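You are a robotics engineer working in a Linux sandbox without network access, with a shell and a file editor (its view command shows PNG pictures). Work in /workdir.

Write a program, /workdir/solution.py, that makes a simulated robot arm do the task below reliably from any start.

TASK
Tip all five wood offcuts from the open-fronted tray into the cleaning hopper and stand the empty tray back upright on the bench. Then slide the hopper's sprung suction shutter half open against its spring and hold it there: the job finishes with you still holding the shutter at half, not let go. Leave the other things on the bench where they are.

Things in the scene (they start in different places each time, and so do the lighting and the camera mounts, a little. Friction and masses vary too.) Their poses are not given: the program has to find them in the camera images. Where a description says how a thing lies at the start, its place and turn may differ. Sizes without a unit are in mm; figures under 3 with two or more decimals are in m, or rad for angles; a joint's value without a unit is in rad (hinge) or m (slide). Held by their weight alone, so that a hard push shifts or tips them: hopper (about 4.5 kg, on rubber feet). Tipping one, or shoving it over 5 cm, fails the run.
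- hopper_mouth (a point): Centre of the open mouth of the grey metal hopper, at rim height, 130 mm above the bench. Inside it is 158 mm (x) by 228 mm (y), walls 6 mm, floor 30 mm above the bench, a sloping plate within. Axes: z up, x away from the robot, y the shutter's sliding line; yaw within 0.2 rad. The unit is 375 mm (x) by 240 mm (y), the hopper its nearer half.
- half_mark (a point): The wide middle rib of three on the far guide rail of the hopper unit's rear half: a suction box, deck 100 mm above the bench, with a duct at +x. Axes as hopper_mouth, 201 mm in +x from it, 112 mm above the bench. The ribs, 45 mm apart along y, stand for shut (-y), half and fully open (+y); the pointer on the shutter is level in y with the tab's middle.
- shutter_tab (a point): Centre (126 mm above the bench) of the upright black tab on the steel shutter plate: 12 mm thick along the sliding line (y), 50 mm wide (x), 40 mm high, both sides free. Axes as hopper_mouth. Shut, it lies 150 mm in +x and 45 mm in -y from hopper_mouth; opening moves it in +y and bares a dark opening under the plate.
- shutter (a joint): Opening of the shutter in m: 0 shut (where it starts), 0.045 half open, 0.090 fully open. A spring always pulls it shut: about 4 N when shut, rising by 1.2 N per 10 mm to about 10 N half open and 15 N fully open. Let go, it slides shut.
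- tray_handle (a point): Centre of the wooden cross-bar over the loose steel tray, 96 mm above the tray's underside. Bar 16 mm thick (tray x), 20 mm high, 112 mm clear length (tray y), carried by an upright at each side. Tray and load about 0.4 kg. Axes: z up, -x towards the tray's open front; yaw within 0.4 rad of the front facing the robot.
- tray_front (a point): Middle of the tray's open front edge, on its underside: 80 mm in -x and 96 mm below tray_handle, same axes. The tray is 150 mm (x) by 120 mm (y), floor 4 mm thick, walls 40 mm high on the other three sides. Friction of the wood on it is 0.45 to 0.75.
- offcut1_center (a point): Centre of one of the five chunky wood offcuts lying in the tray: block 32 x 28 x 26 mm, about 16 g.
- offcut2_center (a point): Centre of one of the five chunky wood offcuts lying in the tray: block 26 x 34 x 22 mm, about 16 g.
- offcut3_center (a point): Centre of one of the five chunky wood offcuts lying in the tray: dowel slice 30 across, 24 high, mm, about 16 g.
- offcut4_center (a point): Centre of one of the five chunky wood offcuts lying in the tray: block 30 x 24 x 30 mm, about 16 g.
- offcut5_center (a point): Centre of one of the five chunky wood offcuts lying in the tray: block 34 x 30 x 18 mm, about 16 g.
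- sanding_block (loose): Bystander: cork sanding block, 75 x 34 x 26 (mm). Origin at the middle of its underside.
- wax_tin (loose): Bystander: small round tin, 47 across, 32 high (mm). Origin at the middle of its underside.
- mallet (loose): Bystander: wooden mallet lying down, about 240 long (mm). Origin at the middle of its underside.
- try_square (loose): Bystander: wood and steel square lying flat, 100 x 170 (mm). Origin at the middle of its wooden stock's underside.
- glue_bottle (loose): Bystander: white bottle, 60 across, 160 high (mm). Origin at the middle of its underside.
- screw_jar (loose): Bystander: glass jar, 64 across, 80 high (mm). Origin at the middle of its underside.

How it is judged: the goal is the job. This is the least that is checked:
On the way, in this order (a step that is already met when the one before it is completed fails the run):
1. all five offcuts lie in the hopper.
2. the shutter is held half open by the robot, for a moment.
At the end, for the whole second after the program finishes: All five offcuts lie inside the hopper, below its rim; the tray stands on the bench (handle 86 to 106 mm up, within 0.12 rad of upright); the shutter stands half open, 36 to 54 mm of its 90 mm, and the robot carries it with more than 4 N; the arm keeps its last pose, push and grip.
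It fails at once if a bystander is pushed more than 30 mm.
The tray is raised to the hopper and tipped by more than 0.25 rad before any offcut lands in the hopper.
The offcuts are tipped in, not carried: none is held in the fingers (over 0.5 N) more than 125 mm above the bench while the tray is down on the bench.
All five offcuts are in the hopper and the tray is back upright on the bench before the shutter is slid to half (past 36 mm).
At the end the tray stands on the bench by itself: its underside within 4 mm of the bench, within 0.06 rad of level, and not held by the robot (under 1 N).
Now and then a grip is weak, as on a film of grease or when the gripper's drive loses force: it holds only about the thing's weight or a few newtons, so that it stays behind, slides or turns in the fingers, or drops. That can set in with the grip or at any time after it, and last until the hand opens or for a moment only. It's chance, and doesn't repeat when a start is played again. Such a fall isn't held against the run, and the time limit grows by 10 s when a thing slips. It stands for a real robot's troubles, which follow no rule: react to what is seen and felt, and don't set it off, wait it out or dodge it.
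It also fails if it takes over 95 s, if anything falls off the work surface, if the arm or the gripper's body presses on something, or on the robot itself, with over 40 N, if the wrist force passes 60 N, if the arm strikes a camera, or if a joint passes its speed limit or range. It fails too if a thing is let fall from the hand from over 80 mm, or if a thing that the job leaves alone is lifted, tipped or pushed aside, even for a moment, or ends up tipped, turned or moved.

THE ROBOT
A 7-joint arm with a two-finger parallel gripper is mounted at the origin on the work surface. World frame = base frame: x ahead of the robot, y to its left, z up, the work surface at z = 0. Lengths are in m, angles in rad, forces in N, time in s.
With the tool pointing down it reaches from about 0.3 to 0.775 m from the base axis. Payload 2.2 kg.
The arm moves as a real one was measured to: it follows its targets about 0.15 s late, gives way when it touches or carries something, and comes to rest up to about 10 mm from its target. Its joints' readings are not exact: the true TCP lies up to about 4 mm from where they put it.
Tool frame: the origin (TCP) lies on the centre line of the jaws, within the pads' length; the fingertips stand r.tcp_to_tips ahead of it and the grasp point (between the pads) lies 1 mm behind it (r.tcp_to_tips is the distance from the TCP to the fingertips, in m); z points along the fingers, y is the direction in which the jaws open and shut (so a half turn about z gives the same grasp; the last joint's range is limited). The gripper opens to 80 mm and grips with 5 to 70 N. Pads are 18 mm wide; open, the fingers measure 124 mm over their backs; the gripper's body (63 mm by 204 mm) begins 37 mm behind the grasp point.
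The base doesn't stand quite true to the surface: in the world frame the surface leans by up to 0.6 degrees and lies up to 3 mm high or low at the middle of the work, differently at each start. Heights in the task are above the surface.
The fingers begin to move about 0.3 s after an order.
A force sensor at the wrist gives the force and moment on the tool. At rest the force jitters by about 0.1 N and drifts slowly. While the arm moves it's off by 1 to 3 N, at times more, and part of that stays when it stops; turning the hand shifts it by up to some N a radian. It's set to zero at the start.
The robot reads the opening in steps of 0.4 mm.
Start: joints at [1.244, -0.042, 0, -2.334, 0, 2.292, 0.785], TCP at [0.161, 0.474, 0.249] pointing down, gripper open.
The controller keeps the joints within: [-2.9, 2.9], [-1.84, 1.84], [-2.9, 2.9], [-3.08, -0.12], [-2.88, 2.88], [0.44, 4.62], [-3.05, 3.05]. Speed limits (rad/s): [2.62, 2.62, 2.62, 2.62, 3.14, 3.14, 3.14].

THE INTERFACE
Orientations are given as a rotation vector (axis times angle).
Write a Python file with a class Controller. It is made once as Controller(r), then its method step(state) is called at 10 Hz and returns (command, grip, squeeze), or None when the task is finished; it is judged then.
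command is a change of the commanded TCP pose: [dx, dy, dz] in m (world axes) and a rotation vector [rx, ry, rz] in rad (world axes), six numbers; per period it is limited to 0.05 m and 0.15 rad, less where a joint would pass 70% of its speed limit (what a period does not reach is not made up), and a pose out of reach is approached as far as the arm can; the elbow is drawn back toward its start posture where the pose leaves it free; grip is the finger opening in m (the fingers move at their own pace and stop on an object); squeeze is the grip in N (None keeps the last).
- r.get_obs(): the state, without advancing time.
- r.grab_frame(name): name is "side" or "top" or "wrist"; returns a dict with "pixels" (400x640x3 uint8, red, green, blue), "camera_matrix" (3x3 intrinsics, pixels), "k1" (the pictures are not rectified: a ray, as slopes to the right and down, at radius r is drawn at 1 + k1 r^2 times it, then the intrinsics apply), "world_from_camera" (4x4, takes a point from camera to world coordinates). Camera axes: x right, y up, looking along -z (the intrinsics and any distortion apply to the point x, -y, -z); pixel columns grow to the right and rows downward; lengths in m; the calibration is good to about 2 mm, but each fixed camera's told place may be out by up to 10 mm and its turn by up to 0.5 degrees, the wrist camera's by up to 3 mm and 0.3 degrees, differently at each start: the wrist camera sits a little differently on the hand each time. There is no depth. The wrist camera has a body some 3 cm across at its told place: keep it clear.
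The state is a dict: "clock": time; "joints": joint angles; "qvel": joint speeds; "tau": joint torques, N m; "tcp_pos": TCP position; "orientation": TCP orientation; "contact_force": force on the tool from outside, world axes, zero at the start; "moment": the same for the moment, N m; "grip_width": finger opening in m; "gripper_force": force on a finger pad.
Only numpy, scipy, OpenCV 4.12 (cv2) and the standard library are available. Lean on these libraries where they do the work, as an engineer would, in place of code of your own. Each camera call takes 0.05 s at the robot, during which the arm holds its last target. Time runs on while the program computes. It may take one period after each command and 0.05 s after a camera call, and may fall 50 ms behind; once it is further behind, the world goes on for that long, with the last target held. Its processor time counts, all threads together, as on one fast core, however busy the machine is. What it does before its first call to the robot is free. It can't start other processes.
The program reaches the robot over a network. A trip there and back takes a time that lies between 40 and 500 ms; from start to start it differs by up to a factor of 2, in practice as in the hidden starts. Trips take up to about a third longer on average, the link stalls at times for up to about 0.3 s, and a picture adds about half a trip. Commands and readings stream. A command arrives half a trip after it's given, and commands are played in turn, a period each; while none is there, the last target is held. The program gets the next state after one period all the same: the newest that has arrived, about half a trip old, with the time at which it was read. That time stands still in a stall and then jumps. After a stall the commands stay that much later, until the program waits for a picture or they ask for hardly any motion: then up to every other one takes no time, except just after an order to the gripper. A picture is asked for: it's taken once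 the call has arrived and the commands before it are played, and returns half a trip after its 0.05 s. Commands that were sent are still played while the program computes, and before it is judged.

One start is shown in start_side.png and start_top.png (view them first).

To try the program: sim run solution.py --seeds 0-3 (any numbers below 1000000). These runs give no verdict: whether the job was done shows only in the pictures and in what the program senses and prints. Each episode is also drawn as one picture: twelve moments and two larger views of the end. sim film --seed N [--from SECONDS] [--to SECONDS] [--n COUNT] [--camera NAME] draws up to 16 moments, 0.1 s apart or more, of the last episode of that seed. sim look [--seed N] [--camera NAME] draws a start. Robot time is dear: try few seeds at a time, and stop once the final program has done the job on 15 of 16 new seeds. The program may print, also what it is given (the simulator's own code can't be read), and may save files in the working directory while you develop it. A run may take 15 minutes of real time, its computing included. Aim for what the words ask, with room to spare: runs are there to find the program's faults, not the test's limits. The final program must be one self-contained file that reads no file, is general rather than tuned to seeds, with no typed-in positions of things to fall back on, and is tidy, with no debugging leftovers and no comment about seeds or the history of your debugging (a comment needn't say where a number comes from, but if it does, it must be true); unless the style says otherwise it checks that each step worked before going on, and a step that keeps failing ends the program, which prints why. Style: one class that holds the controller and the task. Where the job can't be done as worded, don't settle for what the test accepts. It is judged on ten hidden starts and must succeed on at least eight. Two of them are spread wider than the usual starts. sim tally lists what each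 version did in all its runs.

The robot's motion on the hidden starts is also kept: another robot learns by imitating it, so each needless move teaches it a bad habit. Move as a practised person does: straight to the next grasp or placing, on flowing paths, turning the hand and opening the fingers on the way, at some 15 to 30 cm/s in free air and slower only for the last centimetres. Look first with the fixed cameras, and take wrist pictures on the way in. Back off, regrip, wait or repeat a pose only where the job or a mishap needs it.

View /workdir/start_side.png

View /workdir/start_top.png

```bash
cd /workdir; ls -la; sim --help; sim run --help; sim look --help; sim film --help; nproc; python3 -c "import cv2,scipy,numpy;print(cv2.__version__,scipy.__version__,numpy.__version__)"
```

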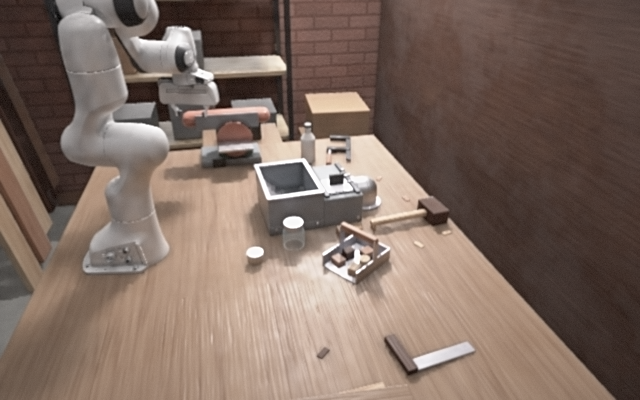

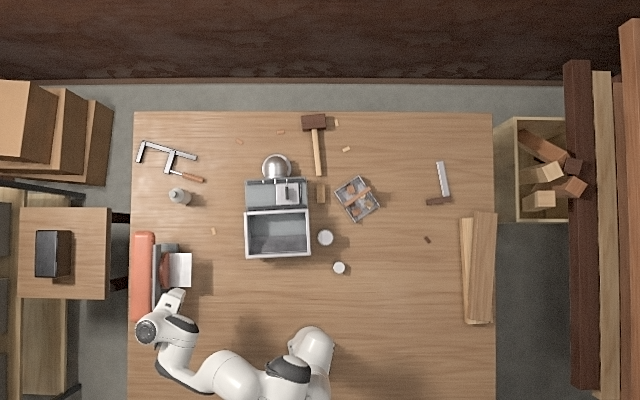

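```text
total 716
drwxr-xr-x  3 agent agent   4096 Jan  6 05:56 .
drwxr-xr-x 23 root  root    4096 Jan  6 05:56 ..
drwxr-xr-x  2 agent agent   4096 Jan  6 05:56 pics
-rw-r--r--  1 agent agent 337517 Jan  1  1970 start_side.png
-rw-r--r--  1 agent agent 379598 Jan  1  1970 start_top.png
usage: sim [-h] {run,look,film,tally} ...

positional arguments:
  {run,look,film,tally}

options:
  -h, --help            show this help message and exit
usage: sim run [-h] [--seeds SEEDS] [--film] program

positional arguments:
  program

options:
  -h, --help     show this help message and exit
  --seeds SEEDS
  --film
usage: sim look [-h] [--seed SEED] [--camera CAMERA]

options:
  -h, --help       show this help message and exit
  --seed SEED
  --camera CAMERA
usage: sim film [-h] [--seed SEED] [--from START] [--to STOP] [--n N]
                [--camera CAMERA]

options:
  -h, --help       show this help message and exit
  --seed SEED
  --from START
  --to STOP
  --n N
  --camera CAMERA
4
4.12.0 1.16.1 2.3.5
```

```bash
cd /workdir; for s in 0 1 2 3 4 5; do sim look --seed $s --camera top; done; sim look --seed 0 --camera wrist; sim look --seed 0; ls pics; sim tally
```

```text
picture: /workdir/pics/look_1.png
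picture: /workdir/pics/look_2.png
picture: /workdir/pics/look_3.png
picture: /workdir/pics/look_4.png
picture: /workdir/pics/look_5.png
picture: /workdir/pics/look_6.png
picture: /workdir/pics/look_7.png
picture: /workdir/pics/look_8.png
look_1.png
look_2.png
look_3.png
look_4.png
look_5.png
look_6.png
look_7.png
look_8.png
no runs yet
```

```bash
cd /workdir; python3 -c "
import cv2,numpy as np
ims=[cv2.imread(f'pics/look_{i}.png') for i in range(1,9)]
print([i.shape for i in ims])
ims=[cv2.resize(i,(640,400)) for i in ims]
cv2.imwrite('m.png',np.vstack([np.hstack(ims[i:i+2]) for i in range(0,8,2)]))"
```

View /workdir/m.png

```text
[(400, 640, 3), (400, 640, 3), (400, 640, 3), (400, 640, 3), (400, 640, 3), (400, 640, 3), (400, 640, 3), (400, 640, 3)]
```

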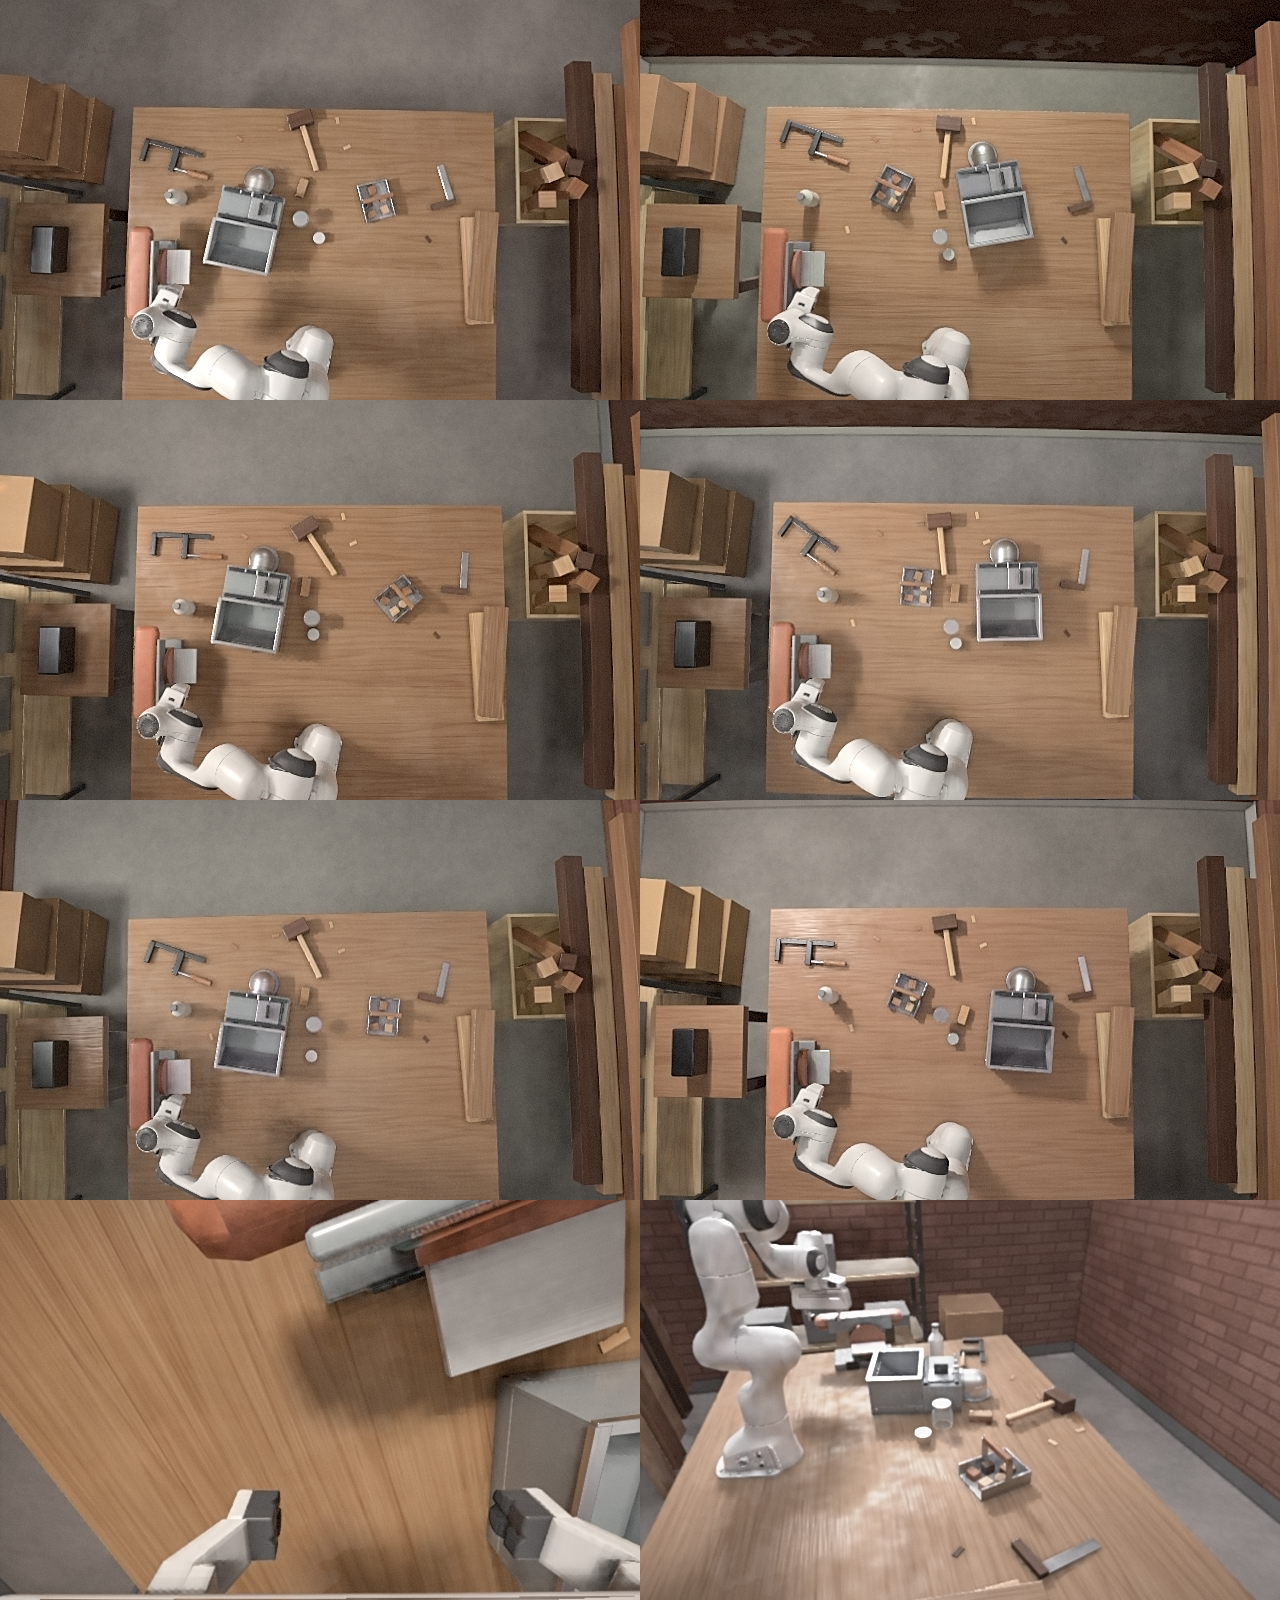

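```bash
cd /workdir; mkdir -p data; cat > cap.py <<'E'
import pickle,time,os,numpy as np
class Controller:
    def __init__(s,r):
        s.r=r
    def step(s,st):
        d={'st':st}
        for n in ('top','side','wrist'):
            d[n]=s.r.grab_frame(n); print(n,s.r.get_obs()['clock'])
        k=len([f for f in os.listdir('/workdir/data') if f.startswith('s')])
        pickle.dump(d,open(f'/workdir/data/s{time.time():.3f}.pkl','wb'))
        np.set_printoptions(precision=4,suppress=True)
        if k<1:
            print(st,s.r.tcp_to_tips, dir(s.r))
            for n in ('top','side','wrist'): print(n,{k:v for k,v in d[n].items() if k!='pixels'})
        return None
E
time sim run cap.py --seeds 0; ls data pics
```

```text
seed 0: ran (1.77 s)
  peaks (forces smoothed over 0.04 s; joint_speed as a share of its limit): {'wrist_N': 0.04, 'joint_speed': 0.0}
  printed:
    top 0.1083
    side 0.2667
    wrist 0.4417
    {'clock': 0.0, 'joints': array([ 1.2439, -0.0427,  0.0001, -2.3374, -0.    ,  2.2922,  0.7854]), 'qvel': array([-0.0033, -0.0013, -0.0028, -0.    ,  0.0015,  0.0051,  0.0003]), 'tau': array([ -0.0555, -27.1077,  -0.0931,  21.3069,   0.4717,   2.4552,
             0.0411]), 'tcp_pos': array([0.1601, 0.4724, 0.2483]), 'orientation': array([ 2.5521,  1.8296, -0.0032]), 'contact_force': array([0., 0., 0.]), 'moment': array([-0.0016, -0.001 , -0.0024]), 'gripper_force': 0.0, 'grip_width': 0.080514} 0.008 ['Unreachable', '__class__', '__delattr__', '__dict__', '__dir__', '__doc__', '__eq__', '__format__', '__ge__', '__getattribute__', '__getstate__', '__gt__', '__hash__', '__init__', '__init_subclass__', '__le__', '__lt__', '__module__', '__ne__', '__new__', '__reduce__', '__reduce_ex__', '__repr__', '__setattr__', '__sizeof__', '__str__', '__subclasshook__', '__weakref__', 'get_obs', 'grab_frame', 'tcp_to_tips']
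    top {'camera_matrix': array([[451.9882,   0.    , 313.611 ],
           [  0.    , 451.9882, 204.0173],
           [  0.    ,   0.    ,   1.    ]]), 'k1': -0.06068961656684103, 'world_from_camera': array([[ 0.0083,  0.9976, -0.0692,  0.4268],
           [-0.9999,  0.0078, -0.0066, -0.0203],
           [-0.006 ,  0.0693,  0.9976,  1.8283],
           [ 0.    ,  0.    ,  0.    ,  1.    ]])}
    side {'camera_matrix': array([[440.944 ,   0.    , 323.441 ],
           [  0.    , 440.944 , 201.9687],
           [  0.    ,   0.    ,   1.    ]]), 'k1': 0.027191463662524524, 'world_from_camera': array([[ 0.9699,  0.1333, -0.2039,  0.2757],
           [-0.243 ,  0.4691, -0.8491, -1.1351],
           [-0.0175,  0.873 ,  0.4874,  0.7463],
           [ 0.    ,  0.    ,  0.    ,  1.    ]])}
    wrist {'camera_matrix': array([[292.2324,   0.    , 322.6385],
           [  0.    , 292.2324, 199.6192],
           [  0.    ,   0.    ,   1.    ]]), 'k1': -0.004546101371114914, 'world_from_camera': array([[ 0.9472,  0.3013,  0.1092,  0.1623],
           [-0.3205,  0.8903,  0.3235,  0.5516],
           [ 0.0003, -0.3415,  0.9399,  0.3341],
           [ 0.    ,  0.    ,  0.    ,  1.    ]])}
1 run
data:
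s1799215114.095.pkl

pics:
look_1.png
look_2.png
look_3.png
look_4.png
look_5.png
look_6.png
look_7.png
look_8.png

real	0m6.825s
user	0m0.055s
sys	0m0.009s
```

```bash
cd /workdir; mv data/s*.pkl data/seed0.pkl; cat > cap.py <<'E'
import pickle,time,os,numpy as np
class Controller:
    def __init__(s,r):
        s.r=r
    def step(s,st):
        d={'st':st}
        for n in ('top','side'):
            d[n]=s.r.grab_frame(n)
        nm='%.5f'%d['top']['k1']
        print(nm,s.r.get_obs()['clock'])
        pickle.dump(d,open(f'/workdir/data/k{nm}.pkl','wb'))
        return None
E
time sim run cap.py --seeds 1-23 > cap.log; python3 - <<'E'
import re,os
t=open('/workdir/cap.log').read()
for s,k,c in re.findall(r'seed (\d+):.*?printed:\s+(\S+) (\S+)',t,re.S):
    os.rename(f'/workdir/data/k{k}.pkl',f'/workdir/data/seed{s}.pkl'); print(s,k,c)
E
ls pics
```

```text
1 -0.06069 0.3417
look_1.png
look_2.png
look_3.png
look_4.png
look_5.png
look_6.png
look_7.png
look_8.png

real	0m43.611s
user	0m0.052s
sys	0m0.008s
Traceback (most recent call last):
  File "<stdin>", line 4, in <module>
FileNotFoundError: [Errno 2] No such file or directory: '/workdir/data/k-0.06069.pkl' -> '/workdir/data/seed2.pkl'
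```

```bash
cd /workdir; mv data/seed1.pkl data/seedX.pkl; sed -i "s/nm=.*/nm=str(int(d['top']['pixels'].sum()))/" cap.py;  sim run cap.py --seeds 1-16 > cap.log; python3 - <<'E'
import re,os
t=open('/workdir/cap.log').read()
for s,k,c in re.findall(r'seed (\d+):.*?printed:\s+(\S+) (\S+)',t,re.S):
    os.rename(f'/workdir/data/k{k}.pkl',f'/workdir/data/seed{s}.pkl'); print(s,k,c)
E
mv data/seedX.pkl data/seed17.pkl
cat > show.py <<'E'
import pickle,cv2,numpy as np
T=[];S=[]
for s in range(18):
    d=pickle.load(open(f'data/seed{s}.pkl','rb'))
    print(s,d['top']['world_from_camera'][:3,3].round(3),d['side']['world_from_camera'][:3,3].round(3),d['top']['camera_matrix'][0,0])
    T.append(cv2.resize(d['top']['pixels'][110:300,170:460,::-1],None,fx=2,fy=2,interpolation=cv2.INTER_CUBIC))
cv2.imwrite('m.png',np.vstack([np.hstack(T[i:i+3]) for i in range(0,18,3)]))
E
python3 show.py
```

View /workdir/m.png

```text
1 77889246 0.2667
2 82150014 0.3917
3 83232608 0.2917
4 84927638 0.2833
5 88803525 0.4667
6 80444062 0.2583
7 88839941 0.3
8 81884967 0.2417
9 81620154 0.2917
10 88603285 0.225
11 88427655 0.275
12 87413809 0.2583
13 85550940 0.3
14 83153478 0.3
15 86752250 0.2833
16 85860547 0.25
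0 [ 0.427 -0.02   1.828] [ 0.276 -1.135  0.746] 451.98818001087744
1 [0.436 0.013 1.805] [ 0.298 -1.133  0.749] 451.98818001087744
2 [ 0.419 -0.031  1.809] [ 0.277 -1.126  0.746] 451.98818001087744
3 [ 0.432 -0.027  1.839] [ 0.286 -1.119  0.736] 451.98818001087744
4 [ 0.449 -0.014  1.83 ] [ 0.273 -1.122  0.751] 451.98818001087744
5 [ 0.427 -0.026  1.834] [ 0.28  -1.141  0.756] 451.98818001087744
6 [ 0.43  -0.007  1.808] [ 0.281 -1.105  0.742] 451.98818001087744
7 [ 0.396 -0.026  1.815] [ 0.264 -1.141  0.737] 451.98818001087744
8 [0.429 0.004 1.842] [ 0.302 -1.115  0.749] 451.98818001087744
9 [ 0.453 -0.006  1.823] [ 0.272 -1.106  0.752] 451.98818001087744
10 [ 0.432 -0.026  1.828] [ 0.291 -1.107  0.745] 451.98818001087744
11 [ 0.425 -0.003  1.837] [ 0.291 -1.143  0.759] 451.98818001087744
12 [0.417 0.013 1.811] [ 0.287 -1.105  0.772] 451.98818001087744
13 [ 0.458 -0.003  1.837] [ 0.303 -1.132  0.758] 451.98818001087744
14 [0.443 0.016 1.815] [ 0.265 -1.137  0.762] 451.98818001087744
15 [ 0.452 -0.036  1.832] [ 0.294 -1.131  0.735] 451.98818001087744
16 [ 0.41  -0.002  1.808] [ 0.273 -1.109  0.741] 451.98818001087744
17 [ 0.423 -0.019  1.813] [ 0.299 -1.136  0.751] 451.98818001087744
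```

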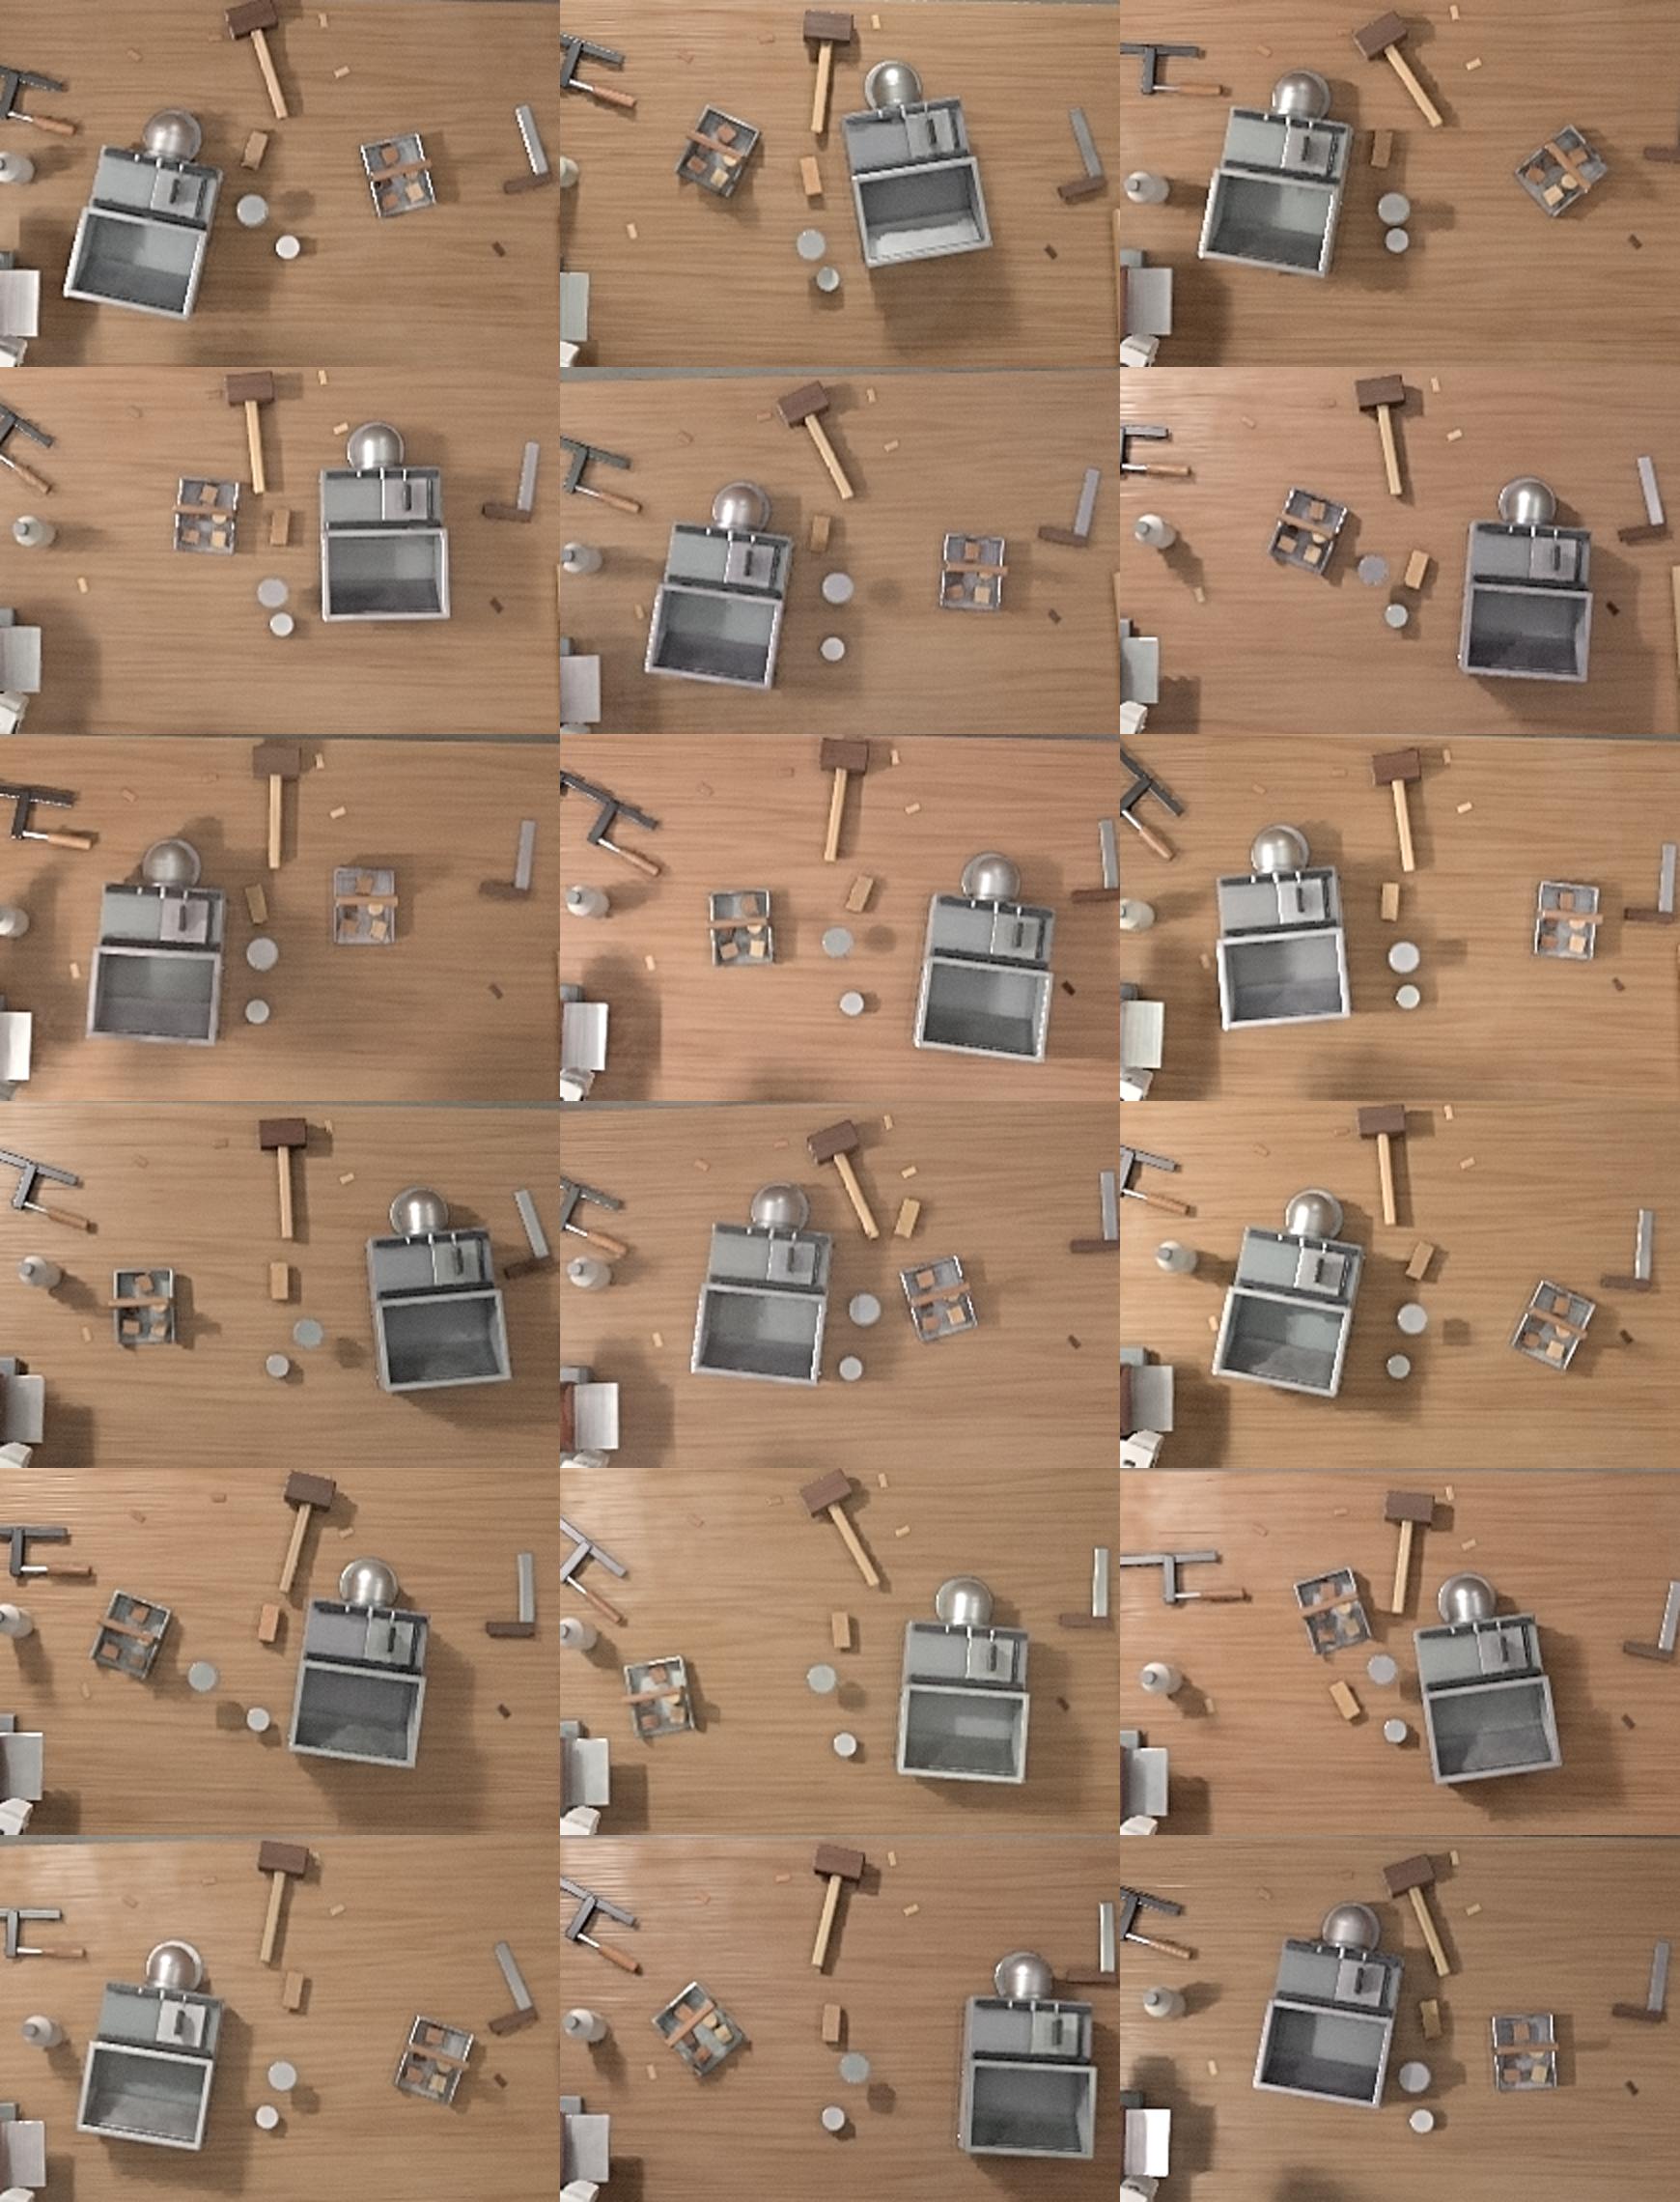

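```bash
cd /workdir; cat > vis.py <<'E'
import cv2,numpy as np
from scipy.spatial.transform import Rotation as Rot
def project(f,P):
    T=f['world_from_camera'];K=f['camera_matrix']
    c=(P-T[:3,3])@T[:3,:3]
    s=np.stack([c[...,0],-c[...,1]],-1)/np.maximum(-c[...,2:],1e-3)
    s=s*(1+f['k1']*np.minimum((s*s).sum(-1,keepdims=True),4))
    return s*[K[0,0],K[1,1]]+K[:2,2]
X0,X1,Y0,Y1,RES=0.15,0.95,-0.62,0.62,0.004
def plan(f,z):
    gx,gy=np.meshgrid(np.arange(X0,X1,RES),np.arange(Y0,Y1,RES),indexing='ij')
    uv=project(f,np.stack([gx,gy,np.full_like(gx,z)],-1)).astype(np.float32)
    return cv2.remap(f['pixels'],uv[...,0],uv[...,1],cv2.INTER_LINEAR,borderMode=cv2.BORDER_REPLICATE)
def grey(img):
    a=cv2.GaussianBlur(img.astype(np.float32),(0,0),0.7)
    w=(a[...,0]-a[...,2])/(a.sum(-1)+30)
    m=np.median(w)
    return np.clip((0.8*m-w)/(0.45*m),0,1).astype(np.float32)
def match(g,fn,half,yaws):
    n=int(half/RES);a=np.arange(-n,n+1)*RES
    gx,gy=np.meshgrid(a,a,indexing='ij')
    gp=cv2.copyMakeBorder(g,n,n,n,n,cv2.BORDER_CONSTANT,value=0)
    best=(-9,)
    for t in yaws:
        c,s=np.cos(t),np.sin(t)
        k=fn(c*gx+s*gy,-s*gx+c*gy).astype(np.float32)
        k=np.where(k>0,k/k[k>0].sum(),-k/k[k<0].sum()).astype(np.float32)
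        r=cv2.matchTemplate(gp,k,cv2.TM_CCORR)
        _,v,_,(j,i)=cv2.minMaxLoc(r)
        if v>best[0]:best=(v,X0+i*RES,Y0+j*RES,t)
    return best
def hop(x,y):
    def sh(m): return ((x>-.085-m)&(x<.21+m)&(abs(y)<.12+m))|(np.hypot(x-.245,y)<.05+m)
    return np.where(sh(0),np.where(sh(-.03),.2,1),-1.0*sh(.03))
def tray(x,y):
    def sh(m): return (x>-.08-m)&(x<.07+m)&(abs(y)<.06+m)
    return np.where(sh(0),np.where(abs(x)<.012,0,np.where(sh(-.016),.4,1)),-1.0*sh(.02))
def coarse(f):
    h=match(grey(plan(f,.11)),hop,.33,np.arange(-.32,.33,.04))
    g=grey(plan(f,.025))
    gx,gy=np.meshgrid(np.arange(X0,X1,RES),np.arange(Y0,Y1,RES),indexing='ij')
    c,s=np.cos(h[3]),np.sin(h[3]);dx,dy=gx-h[1],gy-h[2]
    u,v=c*dx+s*dy,-s*dx+c*dy
    g[(u>-.11)&(u<.33)&(abs(v)<.15)]=0
    g[(gx<.35)|(abs(gy)>.5)]=0
    t=match(g,tray,.13,np.arange(-1.1,1.11,.07))
    return h,t
def place(p,P):
    return Rot.from_rotvec([0,0,p[2]]).apply(P)+[p[0],p[1],0]
if __name__=='__main__':
    import pickle,time
    T=[]
    for s in range(18):
        d=pickle.load(open(f'data/seed{s}.pkl','rb'));f=d['top'];t0=time.time()
        h,t=coarse(f);print(s,np.round(h,3),np.round(t,3),round(t[3]-np.arctan2(t[2],t[1]),2),round(time.time()-t0,2))
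        im=cv2.resize(f['pixels'][...,::-1],None,fx=2,fy=2,interpolation=cv2.INTER_CUBIC)
        for p,P in((h,[[-.085,-.12,.13],[.085,-.12,.13],[.085,.12,.13],[-.085,.12,.13]]),(t,[[-.08,-.06,.04],[.07,-.06,.04],[.07,.06,.04],[-.08,.06,.04]])):
            cv2.polylines(im,[np.int32(project(f,place(p[1:],np.array(P)))*2+1)],False,(0,255,0))
        T.append(im[220:600,340:920])
    cv2.imwrite('m.png',np.vstack([np.hstack(T[i:i+3]) for i in range(0,18,3)]))
E
python3 vis.py
```

View /workdir/m.png

```text
0 [ 0.741  0.382  0.268 -0.24 ] [ 0.674  0.574 -0.256  0.23 ] 0.65 0.46
1 [ 0.821  0.486 -0.168  0.2  ] [ 0.654  0.618  0.236 -0.4  ] -0.76 0.21
2 [ 0.753  0.462  0.268 -0.2  ] [ 0.543  0.574 -0.32  -0.89 ] -0.38 0.14
3 [ 0.802  0.474 -0.236  0.08 ] [ 0.64   0.602  0.128 -0.12 ] -0.33 0.16
4 [ 0.776  0.39   0.232 -0.2  ] [ 0.694  0.514 -0.292 -0.12 ] 0.4 0.16
5 [ 0.798  0.37  -0.264 -0.08 ] [ 0.61   0.59   0.168 -0.4  ] -0.68 0.19
6 [ 0.786  0.398  0.216 -0.08 ] [ 0.625  0.598 -0.2    0.02 ] 0.34 0.2
7 [ 0.798  0.378 -0.276 -0.08 ] [0.66  0.534 0.208 0.09 ] -0.28 0.17
8 [0.772 0.414 0.216 0.08 ] [ 0.684  0.554 -0.36  -0.05 ] 0.53 0.13
9 [ 0.765  0.458 -0.316  0.16 ] [0.616 0.526 0.284 0.02 ] -0.48 0.13
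10 [ 0.792  0.446  0.18  -0.16 ] [ 0.651  0.518 -0.18   0.23 ] 0.56 0.14
11 [ 0.776  0.398  0.236 -0.2  ] [ 0.635  0.438 -0.312 -0.47 ] 0.15 0.14
12 [ 0.808  0.41  -0.144 -0.08 ] [ 0.633  0.578  0.312 -0.4  ] -0.89 0.14
13 [ 0.768  0.378 -0.236 -0.04 ] [0.592 0.466 0.388 0.16 ] -0.53 0.13
14 [ 0.795  0.406 -0.168  0.2  ] [0.691 0.654 0.156 0.3  ] 0.07 0.19
15 [ 0.741  0.402  0.26  -0.2  ] [ 0.59   0.47  -0.328 -0.33 ] 0.28 0.18
16 [ 0.735  0.37  -0.364 -0.   ] [0.588 0.538 0.296 0.79 ] 0.29 0.21
17 [ 0.799  0.482  0.156 -0.2  ] [ 0.718  0.494 -0.248  0.02 ] 0.49 0.21
```

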